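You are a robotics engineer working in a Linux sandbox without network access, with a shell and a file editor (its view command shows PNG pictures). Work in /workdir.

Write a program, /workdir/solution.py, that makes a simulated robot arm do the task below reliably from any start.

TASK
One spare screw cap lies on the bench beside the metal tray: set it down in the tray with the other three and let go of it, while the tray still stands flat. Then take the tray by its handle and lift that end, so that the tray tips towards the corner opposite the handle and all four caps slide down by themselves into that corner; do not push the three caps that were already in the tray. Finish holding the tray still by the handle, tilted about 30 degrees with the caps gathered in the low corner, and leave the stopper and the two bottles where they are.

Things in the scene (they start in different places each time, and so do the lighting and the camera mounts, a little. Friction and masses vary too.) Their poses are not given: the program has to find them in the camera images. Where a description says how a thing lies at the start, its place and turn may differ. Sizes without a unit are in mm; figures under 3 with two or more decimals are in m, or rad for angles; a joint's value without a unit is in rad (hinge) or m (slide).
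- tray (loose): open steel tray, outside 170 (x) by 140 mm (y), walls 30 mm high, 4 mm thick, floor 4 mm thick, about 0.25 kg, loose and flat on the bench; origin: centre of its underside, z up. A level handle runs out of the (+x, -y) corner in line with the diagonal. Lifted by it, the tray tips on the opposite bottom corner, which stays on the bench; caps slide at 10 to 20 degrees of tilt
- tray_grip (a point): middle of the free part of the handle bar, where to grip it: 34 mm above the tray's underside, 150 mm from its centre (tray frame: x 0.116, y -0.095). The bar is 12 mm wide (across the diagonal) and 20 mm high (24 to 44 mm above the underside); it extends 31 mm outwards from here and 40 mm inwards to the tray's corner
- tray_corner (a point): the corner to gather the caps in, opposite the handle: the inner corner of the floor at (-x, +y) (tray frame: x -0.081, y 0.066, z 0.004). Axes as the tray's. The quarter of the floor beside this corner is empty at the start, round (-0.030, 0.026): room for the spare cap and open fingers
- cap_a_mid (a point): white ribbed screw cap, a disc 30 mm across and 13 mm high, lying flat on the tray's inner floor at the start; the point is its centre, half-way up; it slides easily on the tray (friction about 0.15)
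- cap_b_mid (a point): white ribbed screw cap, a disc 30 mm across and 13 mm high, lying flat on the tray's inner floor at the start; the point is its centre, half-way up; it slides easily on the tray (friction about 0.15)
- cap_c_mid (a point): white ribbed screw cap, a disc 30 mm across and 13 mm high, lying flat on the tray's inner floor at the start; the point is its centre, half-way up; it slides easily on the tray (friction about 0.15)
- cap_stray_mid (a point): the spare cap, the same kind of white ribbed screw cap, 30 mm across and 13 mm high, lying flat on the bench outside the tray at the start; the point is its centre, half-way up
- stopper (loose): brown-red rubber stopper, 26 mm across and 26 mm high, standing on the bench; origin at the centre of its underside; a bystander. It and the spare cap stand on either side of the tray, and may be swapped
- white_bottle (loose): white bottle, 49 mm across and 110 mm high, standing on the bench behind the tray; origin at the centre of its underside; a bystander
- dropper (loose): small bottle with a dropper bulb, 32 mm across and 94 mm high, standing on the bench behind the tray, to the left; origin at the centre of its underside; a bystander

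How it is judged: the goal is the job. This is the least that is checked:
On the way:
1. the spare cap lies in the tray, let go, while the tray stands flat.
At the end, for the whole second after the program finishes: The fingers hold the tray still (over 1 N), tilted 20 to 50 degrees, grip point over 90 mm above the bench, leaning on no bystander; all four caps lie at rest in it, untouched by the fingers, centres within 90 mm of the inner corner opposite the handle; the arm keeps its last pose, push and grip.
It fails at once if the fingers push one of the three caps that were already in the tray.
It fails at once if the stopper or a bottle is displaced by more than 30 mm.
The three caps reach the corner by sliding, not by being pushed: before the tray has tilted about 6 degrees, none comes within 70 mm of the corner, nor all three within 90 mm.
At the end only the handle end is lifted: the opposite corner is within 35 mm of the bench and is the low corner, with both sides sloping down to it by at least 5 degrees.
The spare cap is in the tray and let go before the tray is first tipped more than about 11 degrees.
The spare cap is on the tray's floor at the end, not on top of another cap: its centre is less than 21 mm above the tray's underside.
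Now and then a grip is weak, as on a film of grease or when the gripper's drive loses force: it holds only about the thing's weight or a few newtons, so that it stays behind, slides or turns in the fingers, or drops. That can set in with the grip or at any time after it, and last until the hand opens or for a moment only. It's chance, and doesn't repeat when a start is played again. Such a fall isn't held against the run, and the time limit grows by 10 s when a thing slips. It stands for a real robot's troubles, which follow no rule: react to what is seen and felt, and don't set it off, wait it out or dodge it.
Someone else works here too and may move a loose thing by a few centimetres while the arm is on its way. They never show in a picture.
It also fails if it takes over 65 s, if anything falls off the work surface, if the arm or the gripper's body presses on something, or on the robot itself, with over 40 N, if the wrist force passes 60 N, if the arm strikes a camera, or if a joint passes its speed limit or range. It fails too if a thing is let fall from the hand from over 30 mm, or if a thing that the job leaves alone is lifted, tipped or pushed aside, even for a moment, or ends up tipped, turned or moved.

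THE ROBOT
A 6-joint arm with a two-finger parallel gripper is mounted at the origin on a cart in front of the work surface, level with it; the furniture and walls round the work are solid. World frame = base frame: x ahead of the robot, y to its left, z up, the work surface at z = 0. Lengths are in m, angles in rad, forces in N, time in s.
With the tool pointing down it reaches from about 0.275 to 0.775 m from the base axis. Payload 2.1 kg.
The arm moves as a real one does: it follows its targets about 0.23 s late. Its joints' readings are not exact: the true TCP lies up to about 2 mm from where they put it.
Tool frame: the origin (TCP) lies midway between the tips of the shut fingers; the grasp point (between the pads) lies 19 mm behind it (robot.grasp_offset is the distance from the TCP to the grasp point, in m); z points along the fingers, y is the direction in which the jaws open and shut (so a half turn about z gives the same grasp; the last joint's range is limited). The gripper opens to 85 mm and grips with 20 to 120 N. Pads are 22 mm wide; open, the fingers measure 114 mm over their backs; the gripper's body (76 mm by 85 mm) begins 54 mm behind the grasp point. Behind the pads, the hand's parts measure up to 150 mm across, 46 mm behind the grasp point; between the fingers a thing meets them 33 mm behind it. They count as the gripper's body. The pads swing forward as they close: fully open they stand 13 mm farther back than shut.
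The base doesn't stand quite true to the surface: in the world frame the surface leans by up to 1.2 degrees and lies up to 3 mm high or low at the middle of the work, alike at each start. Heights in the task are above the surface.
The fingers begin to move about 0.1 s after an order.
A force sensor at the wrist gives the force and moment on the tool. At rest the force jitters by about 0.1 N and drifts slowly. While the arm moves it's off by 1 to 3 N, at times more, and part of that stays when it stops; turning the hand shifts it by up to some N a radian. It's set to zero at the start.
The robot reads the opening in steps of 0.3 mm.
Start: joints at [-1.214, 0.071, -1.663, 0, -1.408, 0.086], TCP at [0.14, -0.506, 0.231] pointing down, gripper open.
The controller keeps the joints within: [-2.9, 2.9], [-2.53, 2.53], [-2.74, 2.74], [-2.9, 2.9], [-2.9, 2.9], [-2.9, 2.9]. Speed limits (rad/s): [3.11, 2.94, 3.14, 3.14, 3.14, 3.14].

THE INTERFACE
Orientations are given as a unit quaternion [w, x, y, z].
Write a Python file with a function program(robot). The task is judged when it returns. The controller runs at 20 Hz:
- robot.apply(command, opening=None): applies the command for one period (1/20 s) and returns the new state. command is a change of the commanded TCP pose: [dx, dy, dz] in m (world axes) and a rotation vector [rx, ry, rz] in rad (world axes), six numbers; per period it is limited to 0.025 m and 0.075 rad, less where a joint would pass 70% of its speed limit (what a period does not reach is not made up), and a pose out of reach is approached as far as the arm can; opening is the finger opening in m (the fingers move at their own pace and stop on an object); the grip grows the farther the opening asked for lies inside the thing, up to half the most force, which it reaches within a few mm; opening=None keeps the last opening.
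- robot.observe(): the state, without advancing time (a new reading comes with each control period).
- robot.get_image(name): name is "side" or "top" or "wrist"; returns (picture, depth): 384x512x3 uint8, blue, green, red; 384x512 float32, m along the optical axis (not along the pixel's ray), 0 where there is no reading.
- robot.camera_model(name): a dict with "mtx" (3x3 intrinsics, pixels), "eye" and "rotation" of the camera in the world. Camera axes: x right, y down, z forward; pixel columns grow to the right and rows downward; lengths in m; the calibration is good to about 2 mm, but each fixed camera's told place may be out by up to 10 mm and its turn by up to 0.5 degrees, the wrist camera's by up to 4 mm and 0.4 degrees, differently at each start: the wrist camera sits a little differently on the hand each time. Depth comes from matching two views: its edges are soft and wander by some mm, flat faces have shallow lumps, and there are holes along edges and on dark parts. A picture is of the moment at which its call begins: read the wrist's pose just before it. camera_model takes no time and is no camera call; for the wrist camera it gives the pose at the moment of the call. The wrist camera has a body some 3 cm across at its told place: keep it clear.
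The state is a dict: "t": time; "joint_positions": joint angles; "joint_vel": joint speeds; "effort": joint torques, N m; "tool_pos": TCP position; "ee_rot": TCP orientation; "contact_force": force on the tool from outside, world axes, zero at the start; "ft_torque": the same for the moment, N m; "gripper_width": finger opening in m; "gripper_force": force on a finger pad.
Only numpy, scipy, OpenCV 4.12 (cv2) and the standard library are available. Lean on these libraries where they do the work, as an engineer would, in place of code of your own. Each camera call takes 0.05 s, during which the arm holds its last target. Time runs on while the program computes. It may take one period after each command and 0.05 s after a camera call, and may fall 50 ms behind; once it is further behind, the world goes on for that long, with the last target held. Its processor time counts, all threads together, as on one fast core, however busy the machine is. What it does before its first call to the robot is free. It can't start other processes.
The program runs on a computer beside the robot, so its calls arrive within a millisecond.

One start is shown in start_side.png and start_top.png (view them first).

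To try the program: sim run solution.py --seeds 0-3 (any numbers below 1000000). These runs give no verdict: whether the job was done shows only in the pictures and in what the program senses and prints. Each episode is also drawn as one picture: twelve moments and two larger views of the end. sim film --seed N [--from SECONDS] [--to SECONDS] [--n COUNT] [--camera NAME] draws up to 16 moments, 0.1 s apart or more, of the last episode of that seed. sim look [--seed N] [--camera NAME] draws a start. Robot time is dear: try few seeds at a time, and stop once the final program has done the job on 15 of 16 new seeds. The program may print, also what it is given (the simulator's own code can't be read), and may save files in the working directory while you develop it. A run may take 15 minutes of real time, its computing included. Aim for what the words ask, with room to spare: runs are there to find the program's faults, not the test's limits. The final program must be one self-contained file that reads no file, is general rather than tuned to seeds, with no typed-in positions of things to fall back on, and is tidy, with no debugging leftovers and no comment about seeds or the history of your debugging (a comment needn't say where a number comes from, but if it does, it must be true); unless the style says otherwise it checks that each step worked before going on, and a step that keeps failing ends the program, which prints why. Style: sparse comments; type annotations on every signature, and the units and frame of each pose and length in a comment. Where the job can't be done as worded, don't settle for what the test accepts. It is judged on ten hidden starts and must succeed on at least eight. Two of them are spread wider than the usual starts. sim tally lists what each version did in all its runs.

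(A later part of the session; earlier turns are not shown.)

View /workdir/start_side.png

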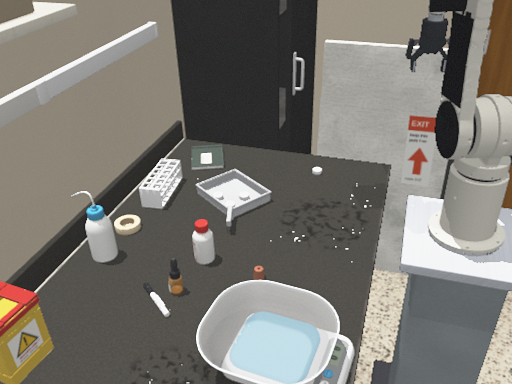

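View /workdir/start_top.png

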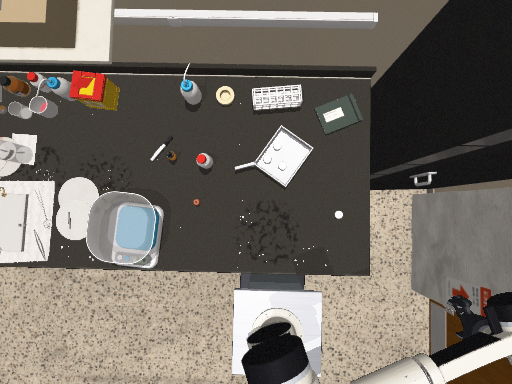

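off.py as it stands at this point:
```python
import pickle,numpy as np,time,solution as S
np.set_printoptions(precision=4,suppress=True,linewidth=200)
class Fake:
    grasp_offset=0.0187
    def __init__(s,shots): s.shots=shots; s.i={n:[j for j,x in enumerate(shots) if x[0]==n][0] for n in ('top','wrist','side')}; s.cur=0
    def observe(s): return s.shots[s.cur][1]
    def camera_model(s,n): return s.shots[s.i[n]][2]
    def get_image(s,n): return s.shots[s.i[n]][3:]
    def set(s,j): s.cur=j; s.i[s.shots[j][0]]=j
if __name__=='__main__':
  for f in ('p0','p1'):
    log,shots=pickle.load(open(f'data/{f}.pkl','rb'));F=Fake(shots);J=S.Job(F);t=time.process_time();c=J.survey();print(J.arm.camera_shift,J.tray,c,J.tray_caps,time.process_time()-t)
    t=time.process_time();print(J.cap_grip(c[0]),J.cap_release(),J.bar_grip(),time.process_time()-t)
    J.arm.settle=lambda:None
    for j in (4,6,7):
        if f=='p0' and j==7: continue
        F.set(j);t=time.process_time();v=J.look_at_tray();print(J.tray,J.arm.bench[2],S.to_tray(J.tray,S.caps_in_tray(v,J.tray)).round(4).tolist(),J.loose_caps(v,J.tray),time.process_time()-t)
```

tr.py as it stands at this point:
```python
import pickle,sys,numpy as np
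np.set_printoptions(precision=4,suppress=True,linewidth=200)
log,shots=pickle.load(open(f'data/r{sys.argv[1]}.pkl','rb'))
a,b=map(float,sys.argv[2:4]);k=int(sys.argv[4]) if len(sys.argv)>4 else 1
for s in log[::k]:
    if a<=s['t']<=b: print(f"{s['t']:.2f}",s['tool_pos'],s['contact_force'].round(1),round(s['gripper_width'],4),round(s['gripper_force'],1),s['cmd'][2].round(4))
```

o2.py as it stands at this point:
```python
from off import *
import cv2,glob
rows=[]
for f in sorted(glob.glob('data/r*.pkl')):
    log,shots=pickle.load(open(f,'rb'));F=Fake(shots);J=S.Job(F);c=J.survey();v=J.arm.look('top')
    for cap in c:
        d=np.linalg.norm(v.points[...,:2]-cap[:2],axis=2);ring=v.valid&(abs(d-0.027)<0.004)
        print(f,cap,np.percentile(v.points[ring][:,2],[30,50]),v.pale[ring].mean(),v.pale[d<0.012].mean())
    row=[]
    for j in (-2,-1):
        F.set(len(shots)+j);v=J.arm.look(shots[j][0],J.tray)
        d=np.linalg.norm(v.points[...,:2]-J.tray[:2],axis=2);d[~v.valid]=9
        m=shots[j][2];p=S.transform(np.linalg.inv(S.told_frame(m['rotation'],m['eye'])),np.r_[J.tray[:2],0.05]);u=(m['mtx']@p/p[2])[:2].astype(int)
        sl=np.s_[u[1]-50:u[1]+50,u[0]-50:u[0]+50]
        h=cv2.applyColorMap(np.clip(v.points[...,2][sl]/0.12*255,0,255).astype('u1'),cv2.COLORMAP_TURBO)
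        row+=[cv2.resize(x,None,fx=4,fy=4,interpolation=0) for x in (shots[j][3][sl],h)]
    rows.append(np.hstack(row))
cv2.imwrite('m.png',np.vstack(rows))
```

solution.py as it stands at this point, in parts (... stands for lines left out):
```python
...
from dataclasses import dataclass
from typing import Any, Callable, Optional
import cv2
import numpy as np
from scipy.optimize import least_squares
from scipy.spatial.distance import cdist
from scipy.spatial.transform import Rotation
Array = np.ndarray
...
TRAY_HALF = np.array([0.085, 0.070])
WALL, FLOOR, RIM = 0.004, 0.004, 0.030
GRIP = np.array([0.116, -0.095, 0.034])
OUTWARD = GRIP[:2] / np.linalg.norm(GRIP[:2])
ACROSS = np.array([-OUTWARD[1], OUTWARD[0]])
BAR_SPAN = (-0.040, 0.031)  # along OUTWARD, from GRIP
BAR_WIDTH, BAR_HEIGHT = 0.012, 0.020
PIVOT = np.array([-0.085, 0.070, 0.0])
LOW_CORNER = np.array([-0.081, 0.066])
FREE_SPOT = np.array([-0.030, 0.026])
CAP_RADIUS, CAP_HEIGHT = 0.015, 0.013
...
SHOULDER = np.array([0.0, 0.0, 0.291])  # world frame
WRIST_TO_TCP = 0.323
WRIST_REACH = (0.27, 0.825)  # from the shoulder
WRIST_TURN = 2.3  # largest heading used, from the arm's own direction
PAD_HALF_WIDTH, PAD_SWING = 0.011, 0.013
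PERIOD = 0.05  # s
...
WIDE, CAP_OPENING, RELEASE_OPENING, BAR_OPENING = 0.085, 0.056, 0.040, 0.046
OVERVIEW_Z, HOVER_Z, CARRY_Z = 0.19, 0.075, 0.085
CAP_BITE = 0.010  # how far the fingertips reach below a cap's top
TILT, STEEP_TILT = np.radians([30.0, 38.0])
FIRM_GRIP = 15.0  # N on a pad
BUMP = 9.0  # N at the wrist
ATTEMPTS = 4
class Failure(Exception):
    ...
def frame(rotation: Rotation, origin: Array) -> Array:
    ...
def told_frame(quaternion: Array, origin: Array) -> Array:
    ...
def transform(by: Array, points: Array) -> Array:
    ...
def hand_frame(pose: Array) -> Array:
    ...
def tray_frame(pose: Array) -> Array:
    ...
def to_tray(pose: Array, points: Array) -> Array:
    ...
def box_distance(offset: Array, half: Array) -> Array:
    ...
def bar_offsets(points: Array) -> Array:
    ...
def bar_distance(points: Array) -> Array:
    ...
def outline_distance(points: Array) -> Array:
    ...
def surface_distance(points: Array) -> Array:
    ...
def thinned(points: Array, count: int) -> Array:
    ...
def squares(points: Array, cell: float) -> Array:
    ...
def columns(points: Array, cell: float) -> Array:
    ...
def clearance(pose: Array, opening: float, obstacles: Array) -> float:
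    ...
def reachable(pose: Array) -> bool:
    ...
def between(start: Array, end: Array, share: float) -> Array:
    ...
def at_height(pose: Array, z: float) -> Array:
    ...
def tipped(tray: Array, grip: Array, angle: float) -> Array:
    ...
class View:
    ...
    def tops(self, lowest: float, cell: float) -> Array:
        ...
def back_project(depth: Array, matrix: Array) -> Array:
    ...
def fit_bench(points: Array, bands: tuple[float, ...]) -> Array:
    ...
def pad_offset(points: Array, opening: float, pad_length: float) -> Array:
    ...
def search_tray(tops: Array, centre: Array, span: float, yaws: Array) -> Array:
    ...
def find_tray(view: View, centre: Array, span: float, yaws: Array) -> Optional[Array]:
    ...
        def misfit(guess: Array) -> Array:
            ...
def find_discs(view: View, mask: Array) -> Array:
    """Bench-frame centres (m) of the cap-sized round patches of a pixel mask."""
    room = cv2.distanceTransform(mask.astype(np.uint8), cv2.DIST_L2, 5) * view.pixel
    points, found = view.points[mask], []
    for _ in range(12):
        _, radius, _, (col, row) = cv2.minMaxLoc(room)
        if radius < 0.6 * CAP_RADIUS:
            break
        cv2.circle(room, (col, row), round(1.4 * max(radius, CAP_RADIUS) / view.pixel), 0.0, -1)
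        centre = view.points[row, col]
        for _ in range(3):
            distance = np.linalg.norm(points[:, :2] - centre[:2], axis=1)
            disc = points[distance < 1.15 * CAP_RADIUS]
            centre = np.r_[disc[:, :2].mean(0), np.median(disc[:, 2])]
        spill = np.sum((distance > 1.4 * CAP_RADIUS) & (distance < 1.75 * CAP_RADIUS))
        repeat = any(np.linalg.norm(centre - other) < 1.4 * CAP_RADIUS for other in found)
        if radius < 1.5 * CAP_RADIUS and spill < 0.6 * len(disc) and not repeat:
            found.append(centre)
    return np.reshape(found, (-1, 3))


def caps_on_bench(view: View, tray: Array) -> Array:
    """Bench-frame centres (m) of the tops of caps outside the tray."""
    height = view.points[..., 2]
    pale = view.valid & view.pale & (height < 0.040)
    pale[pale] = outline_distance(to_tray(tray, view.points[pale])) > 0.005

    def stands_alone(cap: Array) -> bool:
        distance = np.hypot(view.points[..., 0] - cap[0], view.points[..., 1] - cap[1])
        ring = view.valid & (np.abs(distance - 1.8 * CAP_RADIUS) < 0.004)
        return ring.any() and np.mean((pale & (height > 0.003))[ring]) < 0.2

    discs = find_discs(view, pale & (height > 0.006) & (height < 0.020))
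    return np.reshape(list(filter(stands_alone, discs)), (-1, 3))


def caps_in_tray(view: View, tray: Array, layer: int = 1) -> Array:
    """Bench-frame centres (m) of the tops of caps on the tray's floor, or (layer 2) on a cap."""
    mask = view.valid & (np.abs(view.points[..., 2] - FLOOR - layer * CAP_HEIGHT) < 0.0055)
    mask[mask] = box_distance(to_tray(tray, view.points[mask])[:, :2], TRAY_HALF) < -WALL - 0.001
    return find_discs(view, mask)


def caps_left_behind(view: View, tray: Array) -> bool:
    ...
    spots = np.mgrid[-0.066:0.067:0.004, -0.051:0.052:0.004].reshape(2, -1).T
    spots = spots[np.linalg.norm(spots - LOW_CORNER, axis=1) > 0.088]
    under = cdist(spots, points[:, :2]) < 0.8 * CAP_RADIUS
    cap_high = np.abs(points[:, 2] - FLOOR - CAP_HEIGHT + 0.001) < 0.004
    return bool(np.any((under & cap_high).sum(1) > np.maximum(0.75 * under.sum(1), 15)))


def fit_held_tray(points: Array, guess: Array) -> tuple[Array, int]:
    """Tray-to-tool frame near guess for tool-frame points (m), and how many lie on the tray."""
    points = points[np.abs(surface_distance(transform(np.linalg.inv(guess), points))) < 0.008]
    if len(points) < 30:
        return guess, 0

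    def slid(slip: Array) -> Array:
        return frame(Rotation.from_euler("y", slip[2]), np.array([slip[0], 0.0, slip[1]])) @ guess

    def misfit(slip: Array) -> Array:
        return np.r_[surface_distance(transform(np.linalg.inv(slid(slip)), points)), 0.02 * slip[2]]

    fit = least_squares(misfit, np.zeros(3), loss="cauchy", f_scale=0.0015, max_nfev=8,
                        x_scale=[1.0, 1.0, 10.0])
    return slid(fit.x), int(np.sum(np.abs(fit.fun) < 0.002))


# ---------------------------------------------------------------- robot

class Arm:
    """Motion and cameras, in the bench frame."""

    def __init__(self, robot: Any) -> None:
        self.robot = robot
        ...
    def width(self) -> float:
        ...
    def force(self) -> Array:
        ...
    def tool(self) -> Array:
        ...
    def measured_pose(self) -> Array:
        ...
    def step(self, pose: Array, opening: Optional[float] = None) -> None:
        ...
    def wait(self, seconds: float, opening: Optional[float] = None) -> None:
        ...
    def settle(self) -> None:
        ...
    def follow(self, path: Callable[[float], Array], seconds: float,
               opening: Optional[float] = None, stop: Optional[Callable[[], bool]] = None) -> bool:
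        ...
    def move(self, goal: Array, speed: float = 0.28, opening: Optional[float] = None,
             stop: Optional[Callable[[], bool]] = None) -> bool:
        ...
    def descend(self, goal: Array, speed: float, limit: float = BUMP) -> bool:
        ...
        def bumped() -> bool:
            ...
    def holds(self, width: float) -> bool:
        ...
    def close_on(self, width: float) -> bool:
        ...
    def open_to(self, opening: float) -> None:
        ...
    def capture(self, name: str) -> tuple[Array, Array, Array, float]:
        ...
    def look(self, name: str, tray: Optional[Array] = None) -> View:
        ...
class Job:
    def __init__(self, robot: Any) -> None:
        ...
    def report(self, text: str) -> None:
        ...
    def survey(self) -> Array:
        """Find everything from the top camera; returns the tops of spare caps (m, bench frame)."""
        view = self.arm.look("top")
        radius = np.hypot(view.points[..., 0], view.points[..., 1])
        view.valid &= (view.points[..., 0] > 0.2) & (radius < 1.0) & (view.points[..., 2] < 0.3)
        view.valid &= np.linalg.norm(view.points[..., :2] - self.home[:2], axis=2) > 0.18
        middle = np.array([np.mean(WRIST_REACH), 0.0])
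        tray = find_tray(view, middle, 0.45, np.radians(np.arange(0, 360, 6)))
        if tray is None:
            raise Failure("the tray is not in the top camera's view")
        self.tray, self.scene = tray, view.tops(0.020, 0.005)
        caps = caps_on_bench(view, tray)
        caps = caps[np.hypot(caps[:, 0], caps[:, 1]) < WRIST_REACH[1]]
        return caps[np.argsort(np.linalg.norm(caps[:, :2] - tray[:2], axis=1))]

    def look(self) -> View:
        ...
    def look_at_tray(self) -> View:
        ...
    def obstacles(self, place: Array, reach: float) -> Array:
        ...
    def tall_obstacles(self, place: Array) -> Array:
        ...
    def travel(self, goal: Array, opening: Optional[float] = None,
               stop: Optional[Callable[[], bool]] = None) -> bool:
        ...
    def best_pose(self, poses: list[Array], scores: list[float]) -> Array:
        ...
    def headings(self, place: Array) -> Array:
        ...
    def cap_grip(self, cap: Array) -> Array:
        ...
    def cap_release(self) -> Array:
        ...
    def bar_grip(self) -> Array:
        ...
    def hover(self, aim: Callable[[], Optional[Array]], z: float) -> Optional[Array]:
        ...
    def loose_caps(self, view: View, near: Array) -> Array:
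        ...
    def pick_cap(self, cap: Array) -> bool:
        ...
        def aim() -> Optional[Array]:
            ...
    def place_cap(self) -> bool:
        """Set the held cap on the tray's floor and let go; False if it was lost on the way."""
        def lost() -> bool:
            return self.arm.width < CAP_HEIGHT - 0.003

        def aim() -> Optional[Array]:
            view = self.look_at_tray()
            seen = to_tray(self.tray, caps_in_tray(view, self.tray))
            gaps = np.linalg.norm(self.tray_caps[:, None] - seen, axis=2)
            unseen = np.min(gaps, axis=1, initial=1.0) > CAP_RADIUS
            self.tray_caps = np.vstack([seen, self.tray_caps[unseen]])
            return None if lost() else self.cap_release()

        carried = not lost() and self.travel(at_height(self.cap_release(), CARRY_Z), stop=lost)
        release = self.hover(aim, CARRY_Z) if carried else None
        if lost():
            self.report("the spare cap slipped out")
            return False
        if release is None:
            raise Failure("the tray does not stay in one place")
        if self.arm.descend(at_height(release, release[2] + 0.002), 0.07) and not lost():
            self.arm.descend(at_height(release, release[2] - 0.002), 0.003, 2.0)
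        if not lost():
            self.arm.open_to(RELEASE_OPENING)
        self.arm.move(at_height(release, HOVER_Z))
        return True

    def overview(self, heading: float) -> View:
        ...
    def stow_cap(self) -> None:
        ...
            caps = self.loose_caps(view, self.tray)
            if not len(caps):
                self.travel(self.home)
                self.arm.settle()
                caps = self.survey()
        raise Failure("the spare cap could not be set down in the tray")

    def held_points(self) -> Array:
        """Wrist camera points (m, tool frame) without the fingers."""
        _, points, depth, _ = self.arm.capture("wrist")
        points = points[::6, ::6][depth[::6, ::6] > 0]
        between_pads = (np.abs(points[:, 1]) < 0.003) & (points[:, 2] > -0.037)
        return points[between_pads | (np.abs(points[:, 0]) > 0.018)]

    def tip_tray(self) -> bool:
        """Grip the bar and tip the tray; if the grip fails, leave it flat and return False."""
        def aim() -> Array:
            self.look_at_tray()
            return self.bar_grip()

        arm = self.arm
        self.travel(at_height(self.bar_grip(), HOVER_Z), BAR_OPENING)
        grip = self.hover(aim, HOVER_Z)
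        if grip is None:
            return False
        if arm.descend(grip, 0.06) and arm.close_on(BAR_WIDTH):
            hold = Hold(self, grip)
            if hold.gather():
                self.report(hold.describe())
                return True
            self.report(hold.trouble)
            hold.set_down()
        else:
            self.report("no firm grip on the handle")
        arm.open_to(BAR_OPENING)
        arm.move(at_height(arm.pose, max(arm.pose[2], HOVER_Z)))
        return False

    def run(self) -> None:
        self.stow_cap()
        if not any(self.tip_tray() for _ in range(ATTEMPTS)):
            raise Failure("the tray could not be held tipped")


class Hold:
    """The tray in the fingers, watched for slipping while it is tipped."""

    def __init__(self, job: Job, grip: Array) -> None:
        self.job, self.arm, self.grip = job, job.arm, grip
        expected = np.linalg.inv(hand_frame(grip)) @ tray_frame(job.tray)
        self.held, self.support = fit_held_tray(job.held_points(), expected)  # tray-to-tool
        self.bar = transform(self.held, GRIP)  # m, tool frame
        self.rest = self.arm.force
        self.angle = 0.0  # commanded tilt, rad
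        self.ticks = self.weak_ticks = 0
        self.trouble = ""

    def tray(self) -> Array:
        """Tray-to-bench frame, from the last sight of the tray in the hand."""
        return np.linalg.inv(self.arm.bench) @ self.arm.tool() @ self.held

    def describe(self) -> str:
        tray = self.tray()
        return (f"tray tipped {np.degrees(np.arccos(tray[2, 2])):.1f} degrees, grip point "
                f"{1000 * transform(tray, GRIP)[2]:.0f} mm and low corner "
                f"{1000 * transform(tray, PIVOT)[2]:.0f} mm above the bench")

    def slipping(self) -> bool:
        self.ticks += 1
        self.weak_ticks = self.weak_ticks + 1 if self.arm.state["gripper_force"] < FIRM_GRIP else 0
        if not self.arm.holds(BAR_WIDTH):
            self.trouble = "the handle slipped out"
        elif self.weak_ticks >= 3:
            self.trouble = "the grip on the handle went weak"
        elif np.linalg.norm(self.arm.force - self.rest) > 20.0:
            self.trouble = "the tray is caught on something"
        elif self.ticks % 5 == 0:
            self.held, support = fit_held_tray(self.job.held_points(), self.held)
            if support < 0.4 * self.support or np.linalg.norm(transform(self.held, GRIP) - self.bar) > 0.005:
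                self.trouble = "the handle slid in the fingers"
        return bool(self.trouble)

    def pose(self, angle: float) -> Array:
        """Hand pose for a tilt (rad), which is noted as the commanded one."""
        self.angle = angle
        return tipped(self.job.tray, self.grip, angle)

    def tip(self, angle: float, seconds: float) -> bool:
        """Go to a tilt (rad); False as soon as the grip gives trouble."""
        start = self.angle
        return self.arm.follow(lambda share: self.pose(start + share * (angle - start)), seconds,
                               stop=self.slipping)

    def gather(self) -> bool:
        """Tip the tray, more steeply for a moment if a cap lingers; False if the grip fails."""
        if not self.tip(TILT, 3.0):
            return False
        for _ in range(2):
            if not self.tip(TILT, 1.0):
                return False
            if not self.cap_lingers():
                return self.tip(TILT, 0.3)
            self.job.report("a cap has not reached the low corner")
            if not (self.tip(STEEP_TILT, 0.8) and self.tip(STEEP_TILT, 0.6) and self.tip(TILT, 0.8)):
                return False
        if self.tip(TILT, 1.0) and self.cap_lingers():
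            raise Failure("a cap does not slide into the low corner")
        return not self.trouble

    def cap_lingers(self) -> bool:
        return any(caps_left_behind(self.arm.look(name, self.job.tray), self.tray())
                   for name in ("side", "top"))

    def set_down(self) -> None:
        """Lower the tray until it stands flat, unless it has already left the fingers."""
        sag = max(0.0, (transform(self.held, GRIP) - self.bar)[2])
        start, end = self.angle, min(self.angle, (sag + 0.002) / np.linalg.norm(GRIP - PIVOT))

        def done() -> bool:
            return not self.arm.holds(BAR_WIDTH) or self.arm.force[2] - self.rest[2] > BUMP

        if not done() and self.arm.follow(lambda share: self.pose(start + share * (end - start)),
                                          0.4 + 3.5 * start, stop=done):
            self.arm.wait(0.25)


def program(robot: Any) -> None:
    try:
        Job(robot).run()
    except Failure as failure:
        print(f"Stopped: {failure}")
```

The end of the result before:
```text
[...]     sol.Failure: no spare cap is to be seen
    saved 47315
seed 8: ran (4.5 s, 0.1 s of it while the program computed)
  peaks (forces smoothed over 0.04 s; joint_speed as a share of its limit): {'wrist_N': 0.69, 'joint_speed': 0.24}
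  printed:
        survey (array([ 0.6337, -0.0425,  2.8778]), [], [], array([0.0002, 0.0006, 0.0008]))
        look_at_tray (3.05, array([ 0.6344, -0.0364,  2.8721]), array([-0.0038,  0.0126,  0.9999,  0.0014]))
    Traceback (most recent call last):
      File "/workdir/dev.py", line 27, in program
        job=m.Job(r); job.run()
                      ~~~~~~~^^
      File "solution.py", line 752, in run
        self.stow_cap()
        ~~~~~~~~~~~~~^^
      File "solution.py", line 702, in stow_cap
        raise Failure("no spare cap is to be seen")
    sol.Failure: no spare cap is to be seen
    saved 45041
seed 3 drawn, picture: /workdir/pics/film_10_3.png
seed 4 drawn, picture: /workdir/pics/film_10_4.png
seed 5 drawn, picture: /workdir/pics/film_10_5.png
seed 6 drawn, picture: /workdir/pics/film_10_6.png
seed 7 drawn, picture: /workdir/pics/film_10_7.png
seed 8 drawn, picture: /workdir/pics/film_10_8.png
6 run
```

```bash
cd /workdir; cat > o2.py <<'E'
from off import *
import cv2,glob
rows=[]
for k in (47753,47315,45041):
    log,shots=pickle.load(open(f'data/r{k}.pkl','rb'));F=Fake(shots);J=S.Job(F);c=J.survey();v=J.arm.look('top')
    sl=np.s_[80:280,150:390];H=v.points[...,2]
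    h=cv2.applyColorMap(np.clip((H+0.01)/0.04*255,0,255).astype('u1'),cv2.COLORMAP_TURBO)
    m=np.dstack([v.pale,(H>0.006)&(H<0.02),v.pale]).astype('u1')*255
    rows.append(np.hstack([cv2.resize(x[sl],None,fx=2.5,fy=2.5,interpolation=0) for x in (shots[1][3],h,m)]))
cv2.imwrite('m.png',np.vstack(rows))
log,shots=pickle.load(open('data/r45165.pkl','rb'));F=Fake(shots);J=S.Job(F);J.survey();J.arm.settle=lambda:None
for j,x in enumerate(shots):
    if 15<x[1]['t']<17: F.set(j);J.look_at_tray()
    if 18<x[1]['t']<20.5:
        F.set(j);J.arm.state=F.observe()
        if 'held' not in dir(): held=np.linalg.inv(S.hand_frame(J.arm.measured_pose()))@S.tray_frame(J.tray)
        p=J.held_points();held,n=S.fit_held_tray(p,held);print(x[1]['t'],len(p),n,S.transform(held,S.GRIP),held[2,:3],x[1]['gripper_width'])
E
python3 o2.py; python3 tr.py 45165 18.3 20.2 2
```

View /workdir/m.png

```text
18.8417 3560 861 [-0.0034 -0.0001 -0.0196] [-0.202   0.1654 -0.9653] 0.010955000000000001
19.1417 3548 906 [-0.0068 -0.0001 -0.0206] [-0.2037  0.1668 -0.9647] 0.010955000000000001
19.4417 3547 808 [-0.0075 -0.0001 -0.0205] [-0.2011  0.1647 -0.9656] 0.010955000000000001
19.7417 3574 834 [-0.0006 -0.0001 -0.0187] [-0.1999  0.1636 -0.9661] 0.010955000000000001
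20.0417 3641 860 [ 0.0015 -0.0001 -0.0181] [-0.1993  0.1631 -0.9663] 0.010955000000000001
18.34 [ 0.6689 -0.1226  0.0134] [ 0.6 -2.5 -0.1] 0.046 0.0 0.0
18.44 [ 0.6689 -0.1226  0.0132] [ 0.8 -2.6 -0.2] 0.046 0.0 0.0
18.54 [ 0.6689 -0.1226  0.013 ] [ 0.9 -2.6 -0.6] 0.0329 0.0 0.0
18.64 [ 0.6689 -0.1226  0.0128] [ 0.7 -2.5 -0.3] 0.0178 0.0 0.0
18.74 [ 0.6689 -0.1226  0.0129] [ 0.7 -3.9  6.7] 0.011 62.7 0.0
18.84 [ 0.6689 -0.1226  0.0129] [ 0.6 -3.7  6.6] 0.011 62.7 0.0
18.99 [ 0.6689 -0.1226  0.0129] [ 0.6 -3.8  6.5] 0.011 62.7 0.0003
19.09 [ 0.6689 -0.1226  0.0129] [ 0.2 -4.4  6.4] 0.011 62.7 0.0007
19.24 [ 0.6686 -0.1223  0.013 ] [ 1.1 -3.  -1. ] 0.011 61.6 0.0011
19.34 [ 0.6683 -0.1221  0.0138] [ 1.1 -2.4 -1.6] 0.011 61.6 0.0015
19.44 [ 0.6684 -0.122   0.0158] [ 0.9 -2.4 -0.9] 0.011 61.6 0.0018
19.59 [ 0.6686 -0.1218  0.0201] [ 0.7 -2.  -1.8] 0.011 61.5 0.0021
19.69 [ 0.6686 -0.1218  0.0228] [ 0.8 -1.4 -2.4] 0.011 61.5 0.0023
19.84 [ 0.6685 -0.1213  0.0282] [ 1.  -2.3 -1.8] 0.011 61.4 0.0025
19.94 [ 0.6686 -0.1208  0.0321] [ 1.2 -2.6 -2.8] 0.011 61.5 0.0027
20.04 [ 0.6683 -0.1205  0.0358] [ 0.8 -2.7 -1.5] 0.011 61.4 0.0029
20.19 [ 0.6683 -0.1191  0.0431] [ 0.9 -3.1 -1.6] 0.011 61.5 -0.0008
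```

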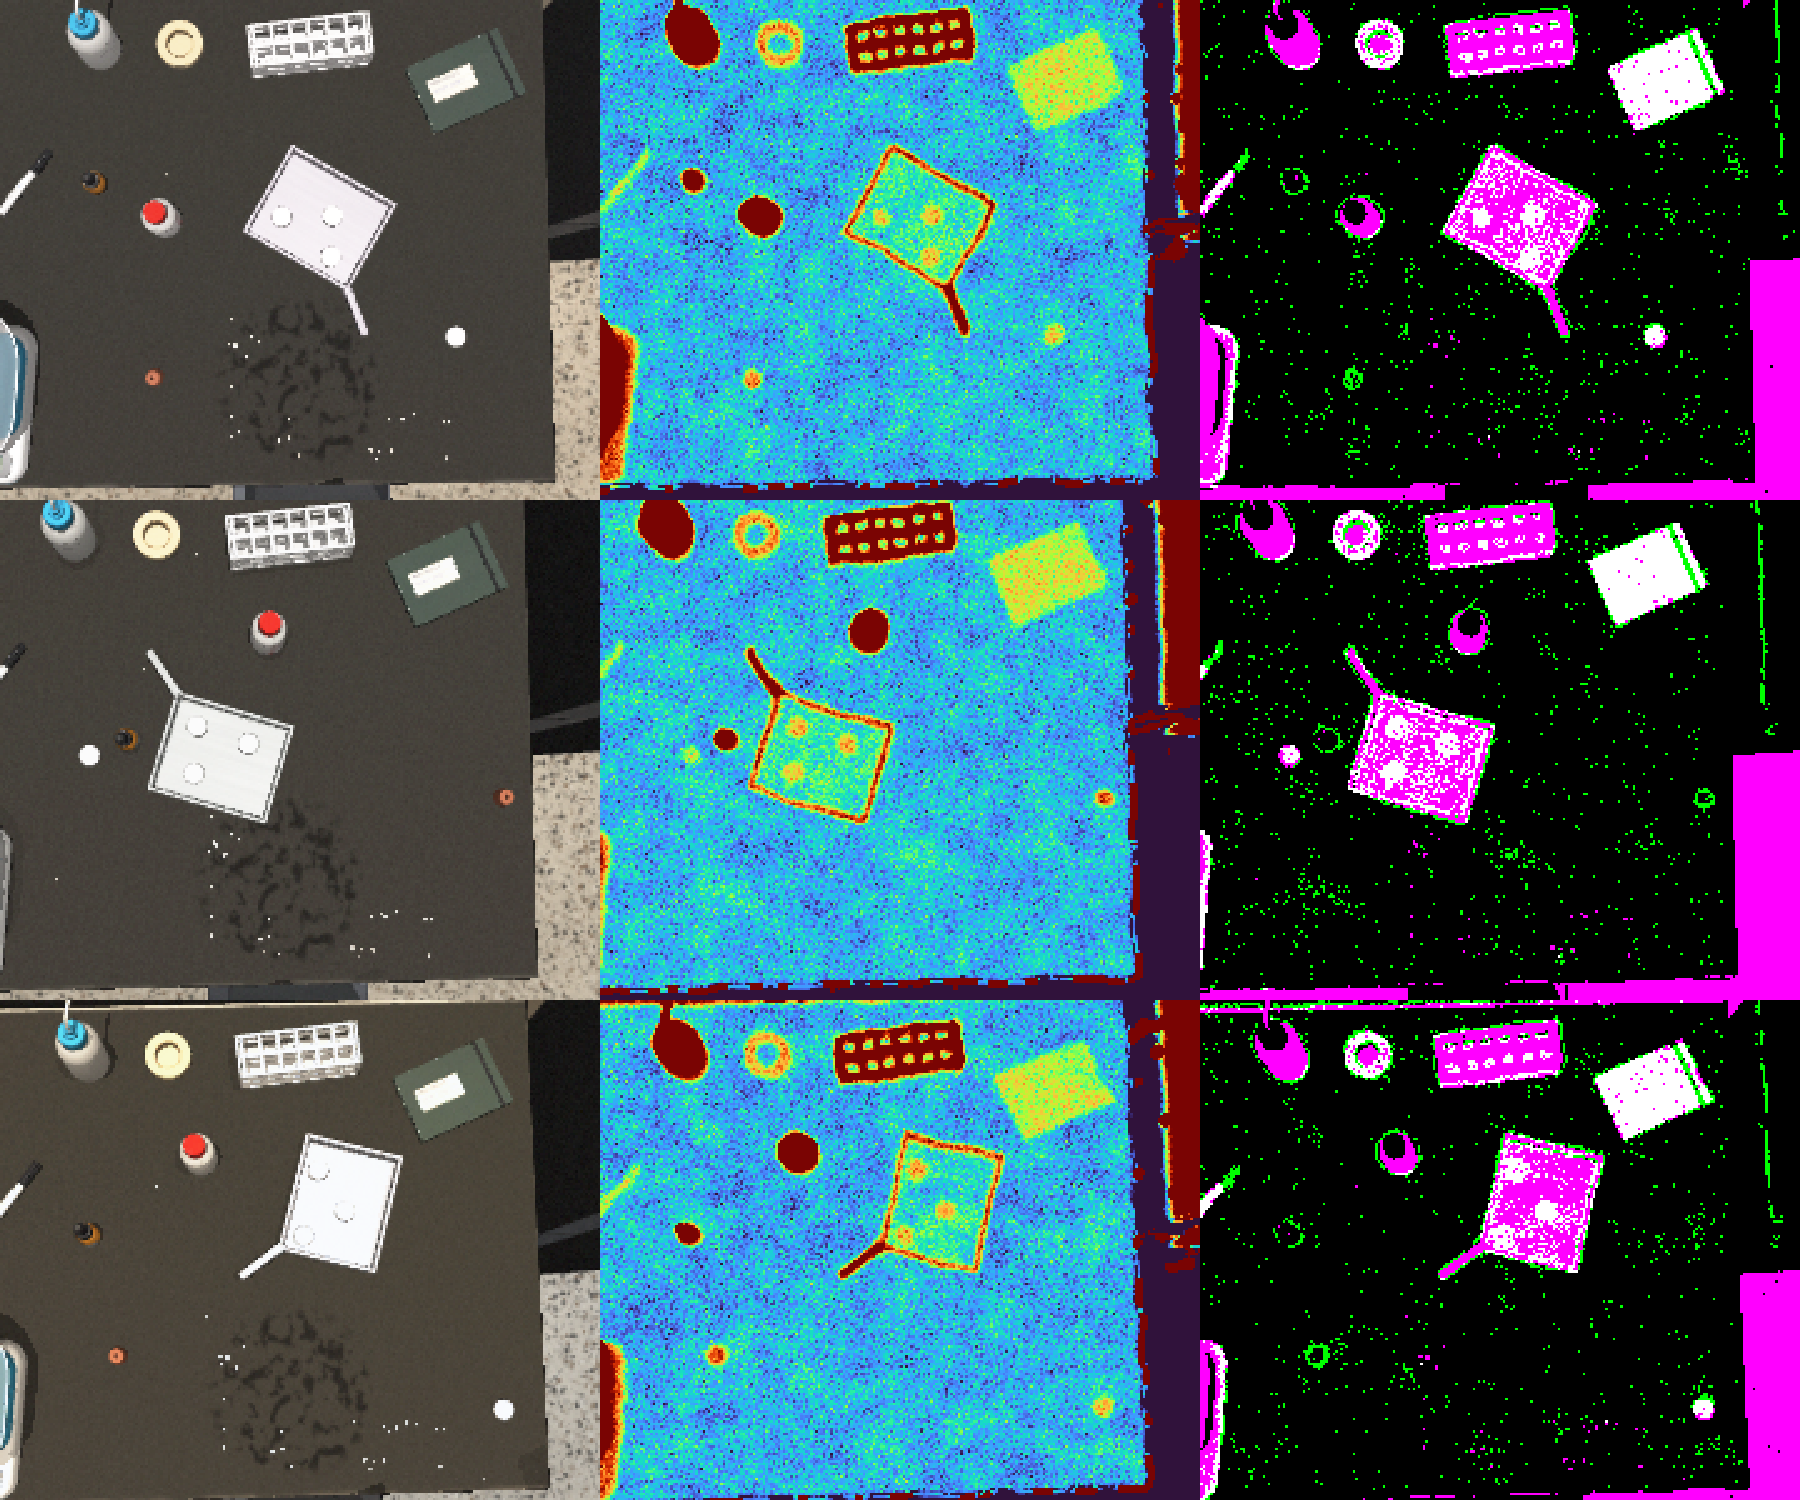

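```bash
cd /workdir; python3 - <<'E'
s=open('solution.py').read()
def rep(a,b):
    global s
    assert s.count(a)==1,a
    s=s.replace(a,b)
def cut(a,b,new):
    global s
    i=s.index(a);j=s.index(b,i);s=s[:i]+new+s[j:]
cut("def caps_on_bench","def caps_in_tray",'''def caps_on_bench(view: View, tray: Array) -> Array:
    """Bench-frame centres (m) of the tops of caps outside the tray."""
    height = cv2.medianBlur(view.points[..., 2].astype(np.float32), 3)
    raised = view.valid & (height > np.where(view.pale, 0.003, 0.007)) & (height < 0.040)
    raised[raised] = outline_distance(to_tray(tray, view.points[raised])) > 0.005

    def is_cap(disc: Array) -> bool:
        distance = np.hypot(view.points[..., 0] - disc[0], view.points[..., 1] - disc[1])
        ring = view.valid & (np.abs(distance - 1.8 * CAP_RADIUS) < 0.004)
        return disc[2] > 0.005 and ring.any() and np.mean(raised[ring]) < 0.3

    discs = find_discs(view, raised & view.pale & (height < 0.020))
    return np.reshape(list(filter(is_cap, discs)), (-1, 3))


''')
rep('''    for _ in range(12):
        _, radius''','''    while True:
        _, radius''')
rep('''        centre = view.points[row, col]
''','''        if radius > 1.5 * CAP_RADIUS:
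            continue
        centre = view.points[row, col]
''')
rep("if radius < 1.5 * CAP_RADIUS and spill","if spill")
cut("def fit_held_tray","# ---------------------------------------------------------------- robot",'''def sight_bar(points: Array, end: float) -> Optional[Array]:
    """Tray-frame point (m) on top of the bar's outer (end 1) or inner (end -1) tip."""
    along, across = bar_offsets(points).T
    rise = points[:, 2] - GRIP[2] - BAR_HEIGHT / 2
    top = (np.abs(across) < 0.003) & (np.abs(along) < 0.06) & (rise > -0.025) & (rise < 0.008)
    if top.sum() < 30:
        return None
    level = np.percentile(points[top, 2], 60, method="nearest")
    tip = end * np.percentile(end * along[top & (np.abs(points[:, 2] - level) < 0.003)], 98)
    return np.r_[GRIP[:2] + (tip + np.mean(BAR_SPAN)) * OUTWARD, level]


''')
cut("    def held_points","    def tip_tray","")
rep('''release[2] + 0.002), 0.07) and not lost():
            self.arm.descend(at_height(release, release[2] - 0.002), 0.003, 2.0)''','''release[2] + 0.008), 0.08) and not lost():
            self.arm.descend(at_height(release, release[2] - 0.002), 0.005, 2.0)''')
cut("class Hold:","def program",'''class Hold:
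    """The tray in the fingers, watched for slipping while it is tipped."""

    def __init__(self, job: Job, grip: Array) -> None:
        self.job, self.arm, self.grip = job, job.arm, grip
        self.tool_to_tray = np.linalg.inv(tray_frame(job.tray)) @ hand_frame(grip)  # as gripped
        self.first_sight = self.sight()
        self.slip = np.zeros(3)  # of the bar in the fingers: m, tray frame
        self.rest = self.arm.force
        self.angle = 0.0  # commanded tilt, rad
        self.ticks = self.weak_ticks = 0
        self.trouble = ""

    def sight(self) -> Optional[Array]:
        """The tip of the bar that faces the wrist camera: m, frame of the tray as gripped."""
        _, points, depth, _ = self.arm.capture("wrist")
        points = transform(self.tool_to_tray, points[::2, ::2][depth[::2, ::2] > 0])
        return sight_bar(points, np.sign(self.tool_to_tray[:2, 0] @ OUTWARD))

    def measure_slip(self) -> bool:
        """Renew self.slip; False if the bar is not seen in the fingers."""
        sight = self.sight()
        if sight is None or self.first_sight is None:
            return False
        self.slip = sight - self.first_sight
        return True

    def tray(self) -> Array:
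        """Tray-to-bench frame, from the hand's pose and the last slip seen."""
        gripped = hand_frame(self.arm.measured_pose()) @ np.linalg.inv(self.tool_to_tray)
        return gripped @ frame(Rotation.identity(), self.slip)

    def describe(self) -> str:
        tray = self.tray()
        return (f"holding the tray at {np.degrees(np.arccos(tray[2, 2])):.0f} degrees, grip point "
                f"{1000 * transform(tray, GRIP)[2]:.0f} mm up, "
                f"{self.arm.state['gripper_force']:.0f} N on a pad")

    def in_trouble(self) -> bool:
        self.ticks += 1
        self.weak_ticks = self.weak_ticks + 1 if self.arm.state["gripper_force"] < FIRM_GRIP else 0
        if not self.arm.holds(BAR_WIDTH):
            self.trouble = "the handle slipped out"
        elif self.weak_ticks >= 3:
            self.trouble = "the grip on the handle went weak"
        elif np.linalg.norm(self.arm.force - self.rest) > 20.0:
            self.trouble = "the tray is caught on something"
        elif self.ticks % 5 == 0:
            if not self.measure_slip() or self.slip[2] < -0.004 or np.linalg.norm(self.slip) > 0.012:
                self.trouble = "the handle slid in the fingers"
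        return bool(self.trouble)

    def tip(self, angle: float, seconds: float, stop: Optional[Callable[[], bool]] = None) -> bool:
        """Go to a tilt (rad); False as soon as stop(), by default in_trouble(), says so."""
        start = self.angle

        def path(share: float) -> Array:
            self.angle = start + share * (angle - start)
            return tipped(self.job.tray, self.grip, self.angle)

        return self.arm.follow(path, seconds, stop=stop or self.in_trouble)

    def cap_lingers(self) -> bool:
        return any(caps_left_behind(self.arm.look(name, self.job.tray), self.tray())
                   for name in ("side", "top"))

    def gather(self) -> bool:
        """Tip the tray, more steeply for a moment if a cap lingers; False if the grip fails."""
        stages = [(TILT, 3.0)]
        for _ in range(3):
            if not all(self.tip(*stage) for stage in stages + [(TILT, 1.0)]):
                return False
            if not self.cap_lingers():
                return self.tip(TILT, 0.3)
            self.job.report("a cap has not reached the low corner")
            stages = [(STEEP_TILT, 0.8), (STEEP_TILT, 0.6), (TILT, 0.8)]
        raise Failure("a cap does not slide into the low corner")

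    def set_down(self) -> None:
        """Lower the tray until it stands flat, unless it has already left the fingers."""
        def unloaded() -> bool:
            return not self.arm.holds(BAR_WIDTH) or self.arm.force[2] - self.rest[2] > BUMP

        for gap in (0.015, 0.002):  # m left under the handle end
            self.measure_slip()
            angle = (gap + max(0.0, -self.slip[2])) / np.linalg.norm(GRIP - PIVOT)
            if angle < self.angle:
                if not self.tip(angle, 0.6 + 3.0 * (self.angle - angle), unloaded):
                    break
                self.arm.wait(0.2)


''')
open('solution.py','w').write(s)
E
cat > o4.py <<'E'
from off import *
import glob,sys
for f in sorted(glob.glob('data/r*.pkl')):
    log,shots=pickle.load(open(f,'rb'));F=Fake(shots);J=S.Job(F);t=time.process_time();c=J.survey();print(f,c.round(3).tolist(),round(time.process_time()-t,2))
    J.arm.settle=lambda:None;H=None;sl=[]
    for j,x in enumerate(shots):
        if x[0]!='wrist' or j<2: continue
        F.set(j);J.arm.state=F.observe();w=x[1]['gripper_width']
        if w>0.05 and w<0.06: print('   cap',J.loose_caps(J.look(),J.tray).round(4).tolist())
        elif w>0.02: J.look_at_tray();H=None
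        elif H is None: H=S.Hold(J,J.arm.measured_pose());print('   first',H.first_sight)
        else: sl.append(H.slip if H.measure_slip() else [9,9,9])
    if sl: print('   slip',np.min(sl,0),np.max(sl,0))
E
OMP_NUM_THREADS=1 python3 o4.py
```

```text
data/r45041.pkl [[0.326, -0.267, 0.014]] 0.14
data/r45165.pkl [[0.464, 0.187, 0.01]] 0.12
   cap [[0.4663, 0.1878, 0.0128]]
   cap [[0.4668, 0.1877, 0.0128]]
   first [ 0.0817 -0.067   0.0442]
   first [ 0.0817 -0.0669  0.0442]
   first [ 0.0817 -0.0669  0.0441]
   first [ 0.0817 -0.0669  0.0441]
   slip [-0.     -0.     -0.0001] [0.     0.     0.0001]
data/r45768.pkl [[0.423, 0.279, 0.012]] 0.13
   cap [[0.4248, 0.2843, 0.0127]]
   cap [[0.4249, 0.2838, 0.0127]]
   first [ 0.0818 -0.067   0.0441]
   slip [-0.0005 -0.     -0.    ] [0.     0.0004 0.    ]
data/r46277.pkl [[0.507, 0.262, 0.011]] 0.1
   cap [[0.5173, 0.2519, 0.0127]]
   cap [[0.5174, 0.2525, 0.0128]]
   first [ 0.0818 -0.067   0.0438]
   slip [-0.0003 -0.0002 -0.0001] [0.0002 0.0002 0.    ]
data/r47285.pkl [[0.505, 0.362, 0.008]] 0.13
   cap [[0.5133, 0.353, 0.0128]]
   cap [[0.5141, 0.3528, 0.0127]]
   first [ 0.1369 -0.1121  0.0437]
   slip [-0.0002 -0.0001 -0.    ] [0.0001 0.0002 0.0001]
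data/r47315.pkl [[0.547, 0.311, 0.007]] 0.12
data/r47584.pkl [[0.472, -0.266, 0.012]] 0.11
   cap [[0.4854, -0.271, 0.0127]]
   cap [[0.4862, -0.2714, 0.0128]]
   first [ 0.0818 -0.067   0.0442]
   slip [-0. -0. -0.] [0. 0. 0.]
data/r47753.pkl [[0.425, -0.194, 0.013]] 0.12
```

```bash
cd /workdir; python3 - <<'E'
s=open('solution.py').read()
def rep(a,b):
    global s
    assert s.count(a)==1,a
    s=s.replace(a,b)
rep("np.where(view.pale, 0.003, 0.007)","np.where(view.pale, 0.002, 0.007)")
rep("return disc[2] > 0.005 and ring","return disc[2] > 0.0035 and ring")
rep('''        caps = caps_on_bench(view, tray)
        caps = caps[np.hypot(caps[:, 0], caps[:, 1]) < WRIST_REACH[1]]
''','''        caps = caps_on_bench(view, tray)
        if not len(caps):
            caps = caps_on_bench(self.arm.look("side"), tray)
''')
rep('''        return disc[2] > 0.0035 and ring.any() and np.mean(raised[ring]) < 0.3
''','''        in_reach = np.hypot(disc[0], disc[1]) < WRIST_REACH[1]
        return in_reach and disc[2] > 0.0035 and ring.any() and np.mean(raised[ring]) < 0.3
''')
rep('"""Find everything from the top camera; returns','"""Find everything with the fixed cameras; returns')
open('solution.py','w').write(s)
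E
python3 - <<'E'
import sys;sys.path.insert(0,'/workdir')
from off import *
for f in('p0','p1'):
    log,shots=pickle.load(open(f'/workdir/data/{f}.pkl','rb'));J=S.Job(Fake(shots));print(J.survey(),S.caps_on_bench(J.arm.look('side'),J.tray))
E
sim run dev.py --seeds 3,5,7,8,9,10 | cut -c1-200 | grep -v "look_at\|drawn"
```

```text
[[0.5076 0.2616 0.0101]] [[-0.0356  0.0662  0.0087]
 [ 0.0696  0.0631  0.0083]
 [ 0.0925  0.014   0.0087]
 [-0.0113  0.0758  0.0084]
 [ 0.0472  0.0803  0.0086]
 [ 0.0162  0.0793  0.0083]
 [ 0.51    0.2731  0.0113]
 [ 0.666   0.4539  0.0106]]
[[0.505  0.3626 0.0086]] [[ 0.0789 -0.0041  0.009 ]
 [-0.0442  0.0561  0.0071]
 [ 0.0646  0.0289  0.0072]
 [-0.0133  0.0674  0.0077]
 [ 0.0437  0.0547  0.0089]
 [ 0.0219  0.0639  0.0088]
 [ 0.6424  0.4476  0.0107]]
seed 3: ran (25.31 s, 0.21 s of it while the program computed)
  peaks (forces smoothed over 0.04 s; joint_speed as a share of its limit): {'wrist_N': 19.29, 'joint_speed': 0.45}; upsets: ['cap_stray was moved 25 mm at 1.5 s']
  printed:
        survey (array([ 0.5991, -0.0007,  4.1815]), array([[ 0.4251, -0.1942,  0.0125]]), [], array([-0.001 , -0.0011,  0.0017]))
        loose_caps (4.56, [[0.4148, -0.1656, 0.0127]], array([-0.0045,  0.0186,  0.9998,  0.0027]))
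        loose_caps (5.51, [[0.4148, -0.1651, 0.0128]], array([-0.0044,  0.0187,  0.9998,  0.0024]))
        descend (7.31, True, array([ 0.4148, -0.1651,  0.003 , -0.0012,  0.    ]), array([-0.6938, -0.2474, -0.1924]))
        descend (11.56, True, array([ 0.6434,  0.0298,  0.015 , -0.0012,  0.    ]), array([-0.8102,  0.1115, -0.2309]))
        descend (13.16, False, array([ 0.6434,  0.0298,  0.0089, -0.0012,  0.    ]), array([-2.1085, -0.0835,  8.247 ]))
     15.0 s: four caps lie on the tray's floor
        descend (18.06, True, array([ 0.4617, -0.0407,  0.0159,  0.3536, -0.2618]), array([-0.8252, -0.0757, -0.1383]))
     23.9 s: holding the tray at 30 degrees, grip point 160 mm up, 61 N on a pad
    saved 47753
seed 5: ran (26.17 s, 0.12 s of it while the program computed)
  peaks (forces smoothed over 0.04 s; joint_speed as a share of its limit): {'wrist_N': 16.33, 'joint_speed': 0.48}
  printed:
        survey (array([0.6384, 0.0215, 5.5801]), array([[0.4635, 0.1874, 0.01  ]]), [], array([-0.0032, -0.0019, -0.002 ]))
        loose_caps (5.02, [[0.4664, 0.1875, 0.0128]], array([-0.0022,  0.0163,  0.9999,  0.0003]))
        loose_caps (5.97, [[0.467, 0.1877, 0.0127]], array([-0.0026,  0.0161,  0.9999,  0.0005]))
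        descend (7.77, True, array([0.467 , 0.1877, 0.003 , 0.0337, 0.    ]), array([-0.5286, -1.1155,  0.0194]))
        descend (12.42, True, array([0.6396, 0.0697, 0.015 , 1.3427, 0.    ]), array([ 0.3775, -2.0817,  0.0878]))
        descend (14.02, False, array([0.6396, 0.0697, 0.0089, 1.3427, 0.    ]), array([-0.7948, -2.3673,  8.4889]))
     15.9 s: four caps lie on the tray's floor
        descend (18.97, True, array([ 0.6689, -0.1221,  0.0159,  1.7637, -0.2618]), array([ 0.7683, -2.4449, -0.24  ]))
     24.8 s: holding the tray at 30 degrees, grip point 160 mm up, 61 N on a pad
    saved 45165
seed 7: ran (26.25 s, 0.1 s of it while the program computed)
  peaks (forces smoothed over 0.04 s; joint_speed as a share of its limit): {'wrist_N': 13.3, 'joint_speed': 0.49}
  printed:
        survey (array([0.5395, 0.1225, 1.2723]), array([[0.547 , 0.3113, 0.0073]]), [], array([-0.0006,  0.0002,  0.001 ]))
        loose_caps (5.0, [[0.5458, 0.3128, 0.0128], [0.4412, 0.4418, 0.0115]], array([-0.0032,  0.0126,  0.9999,  0.0018]))
        loose_caps (5.9, [[0.5458, 0.3134, 0.0127]], array([-0.0032,  0.0126,  0.9999,  0.0018]))
        descend (7.7, True, array([0.5458, 0.3134, 0.003 , 1.2704, 0.    ]), array([-1.5813, -0.239 ,  0.1814]))
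        descend (12.45, True, array([0.5048, 0.1027, 0.015 , 0.485 , 0.    ]), array([-1.5779,  0.1261,  0.134 ]))
        descend (14.1, False, array([0.5048, 0.1027, 0.0087, 0.485 , 0.    ]), array([-3.1209, -0.2913, 12.0058]))
     15.8 s: four caps lie on the tray's floor
        descend (19.05, True, array([0.6626, 0.2052, 0.0159, 0.5845, 0.2618]), array([-1.3444,  0.1522, -0.2191]))
     24.9 s: holding the tray at 30 degrees, grip point 160 mm up, 61 N on a pad
    saved 47315
seed 8: ran (25.87 s, 0.12 s of it while the program computed)
  peaks (forces smoothed over 0.04 s; joint_speed as a share of its limit): {'wrist_N': 19.25, 'joint_speed': 0.51}; upsets: ['cap_stray was moved 16 mm at 4.3 s']
  printed:
        survey (array([ 0.6337, -0.0425,  2.8778]), array([[ 0.3261, -0.267 ,  0.0142]]), [], array([0.0002, 0.0006, 0.0008]))
        loose_caps (5.02, [[0.3394, -0.2528, 0.0128]], array([-0.004 ,  0.0113,  0.9999,  0.0005]))
        loose_caps (5.97, [[0.3403, -0.2522, 0.0127]], array([-0.0039,  0.0117,  0.9999,  0.0006]))
        descend (7.77, True, array([ 0.3403, -0.2522,  0.003 , -0.067 ,  0.    ]), array([2.4582, 0.4775, 0.3255]))
        descend (12.27, True, array([ 0.664 , -0.0727,  0.015 , -1.1142,  0.    ]), array([ 0.4036, -0.1284,  0.063 ]))
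        descend (13.87, False, array([ 0.664 , -0.0727,  0.0089, -1.1142,  0.    ]), array([-0.8322,  0.0843,  7.895 ]))
     15.6 s: four caps lie on the tray's floor
        descend (18.67, True, array([ 0.5485,  0.0846,  0.0159, -0.9576, -0.2618]), array([0.7594, 0.0604, 0.3301]))
     24.5 s: holding the tray at 30 degrees, grip point 160 mm up, 61 N on a pad
    saved 45041
seed 9: ran (31.52 s, 0.07 s of it while the program computed)
  peaks (forces smoothed over 0.04 s; joint_speed as a share of its limit): {'wrist_N': 13.4, 'joint_speed': 0.43}; upsets: ['cap_stray was moved 22 mm at 3.7 s']
  printed:
        survey (array([0.5002, 0.0255, 2.8415]), array([[ 0.5651, -0.2514,  0.0089]]), [], array([-0.0005, -0.0024,  0.0007]))
        loose_caps (4.42, [[0.5412, -0.2661, 0.0128]], array([ 0.0015,  0.0144,  0.9999, -0.0023]))
        loose_caps (5.33, [[0.5411, -0.2663, 0.0128]], array([ 0.0014,  0.0144,  0.9999, -0.0021]))
        descend (7.12, True, array([ 0.5411, -0.2663,  0.003 ,  0.0508,  0.    ]), array([-0.5738,  0.9244, -0.0905]))
        descend (11.72, True, array([ 0.5131, -0.0098,  0.015 ,  1.3598,  0.    ]), array([-1.9469,  0.8303, -0.4395]))
        descend (13.68, False, array([ 0.5131, -0.0098,  0.007 ,  1.3598,  0.    ]), array([-2.107 ,  0.7416,  1.7639]))
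     17.4 s: four caps lie on the tray's floor
        descend (20.48, True, array([ 0.4089,  0.1447,  0.0159, -0.9784, -0.2618]), array([0.1774, 0.1425, 0.1087]))
     21.2 s: the grip on the handle went weak
        descend (24.32, True, array([ 0.408 ,  0.1443,  0.0159, -0.9726, -0.2618]), array([0.0218, 0.3015, 0.1836]))
     30.1 s: holding the tray at 30 degrees, grip point 160 mm up, 61 N on a pad
    saved 45178
seed 10: ran (25.78 s, 0.08 s of it while the program computed)
  peaks (forces smoothed over 0.04 s; joint_speed as a share of its limit): {'wrist_N': 13.47, 'joint_speed': 0.41}
  printed:
        survey (array([0.5334, 0.0851, 5.0576]), array([[0.5318, 0.3415, 0.01  ]]), [], array([ 0.0016,  0.0015, -0.0015]))
        loose_caps (4.58, [[0.5338, 0.3386, 0.0127], [0.6191, 0.4715, 0.0114]], array([-0.0036,  0.0203,  0.9998,  0.    ]))
        loose_caps (5.48, [[0.5343, 0.3382, 0.0127]], array([-0.0037,  0.0206,  0.9998, -0.0002]))
        descend (7.28, True, array([0.5343, 0.3382, 0.003 , 0.1582, 0.    ]), array([ 0.43  , -1.2378, -0.0349]))
        descend (11.13, True, array([ 0.5415,  0.1164,  0.015 , -0.1036,  0.    ]), array([ 0.4607, -0.8693,  0.2032]))
        descend (12.78, False, array([ 0.5415,  0.1164,  0.0088, -0.1036,  0.    ]), array([-1.1819, -1.3593, 10.7767]))
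     15.5 s: four caps lie on the tray's floor
        descend (18.58, True, array([ 0.4867, -0.0588,  0.0159,  1.249 , -0.2618]), array([ 1.1739, -0.5849, -0.151 ]))
     24.4 s: holding the tray at 30 degrees, grip point 160 mm up, 62 N on a pad
    saved 46459
6 run
```

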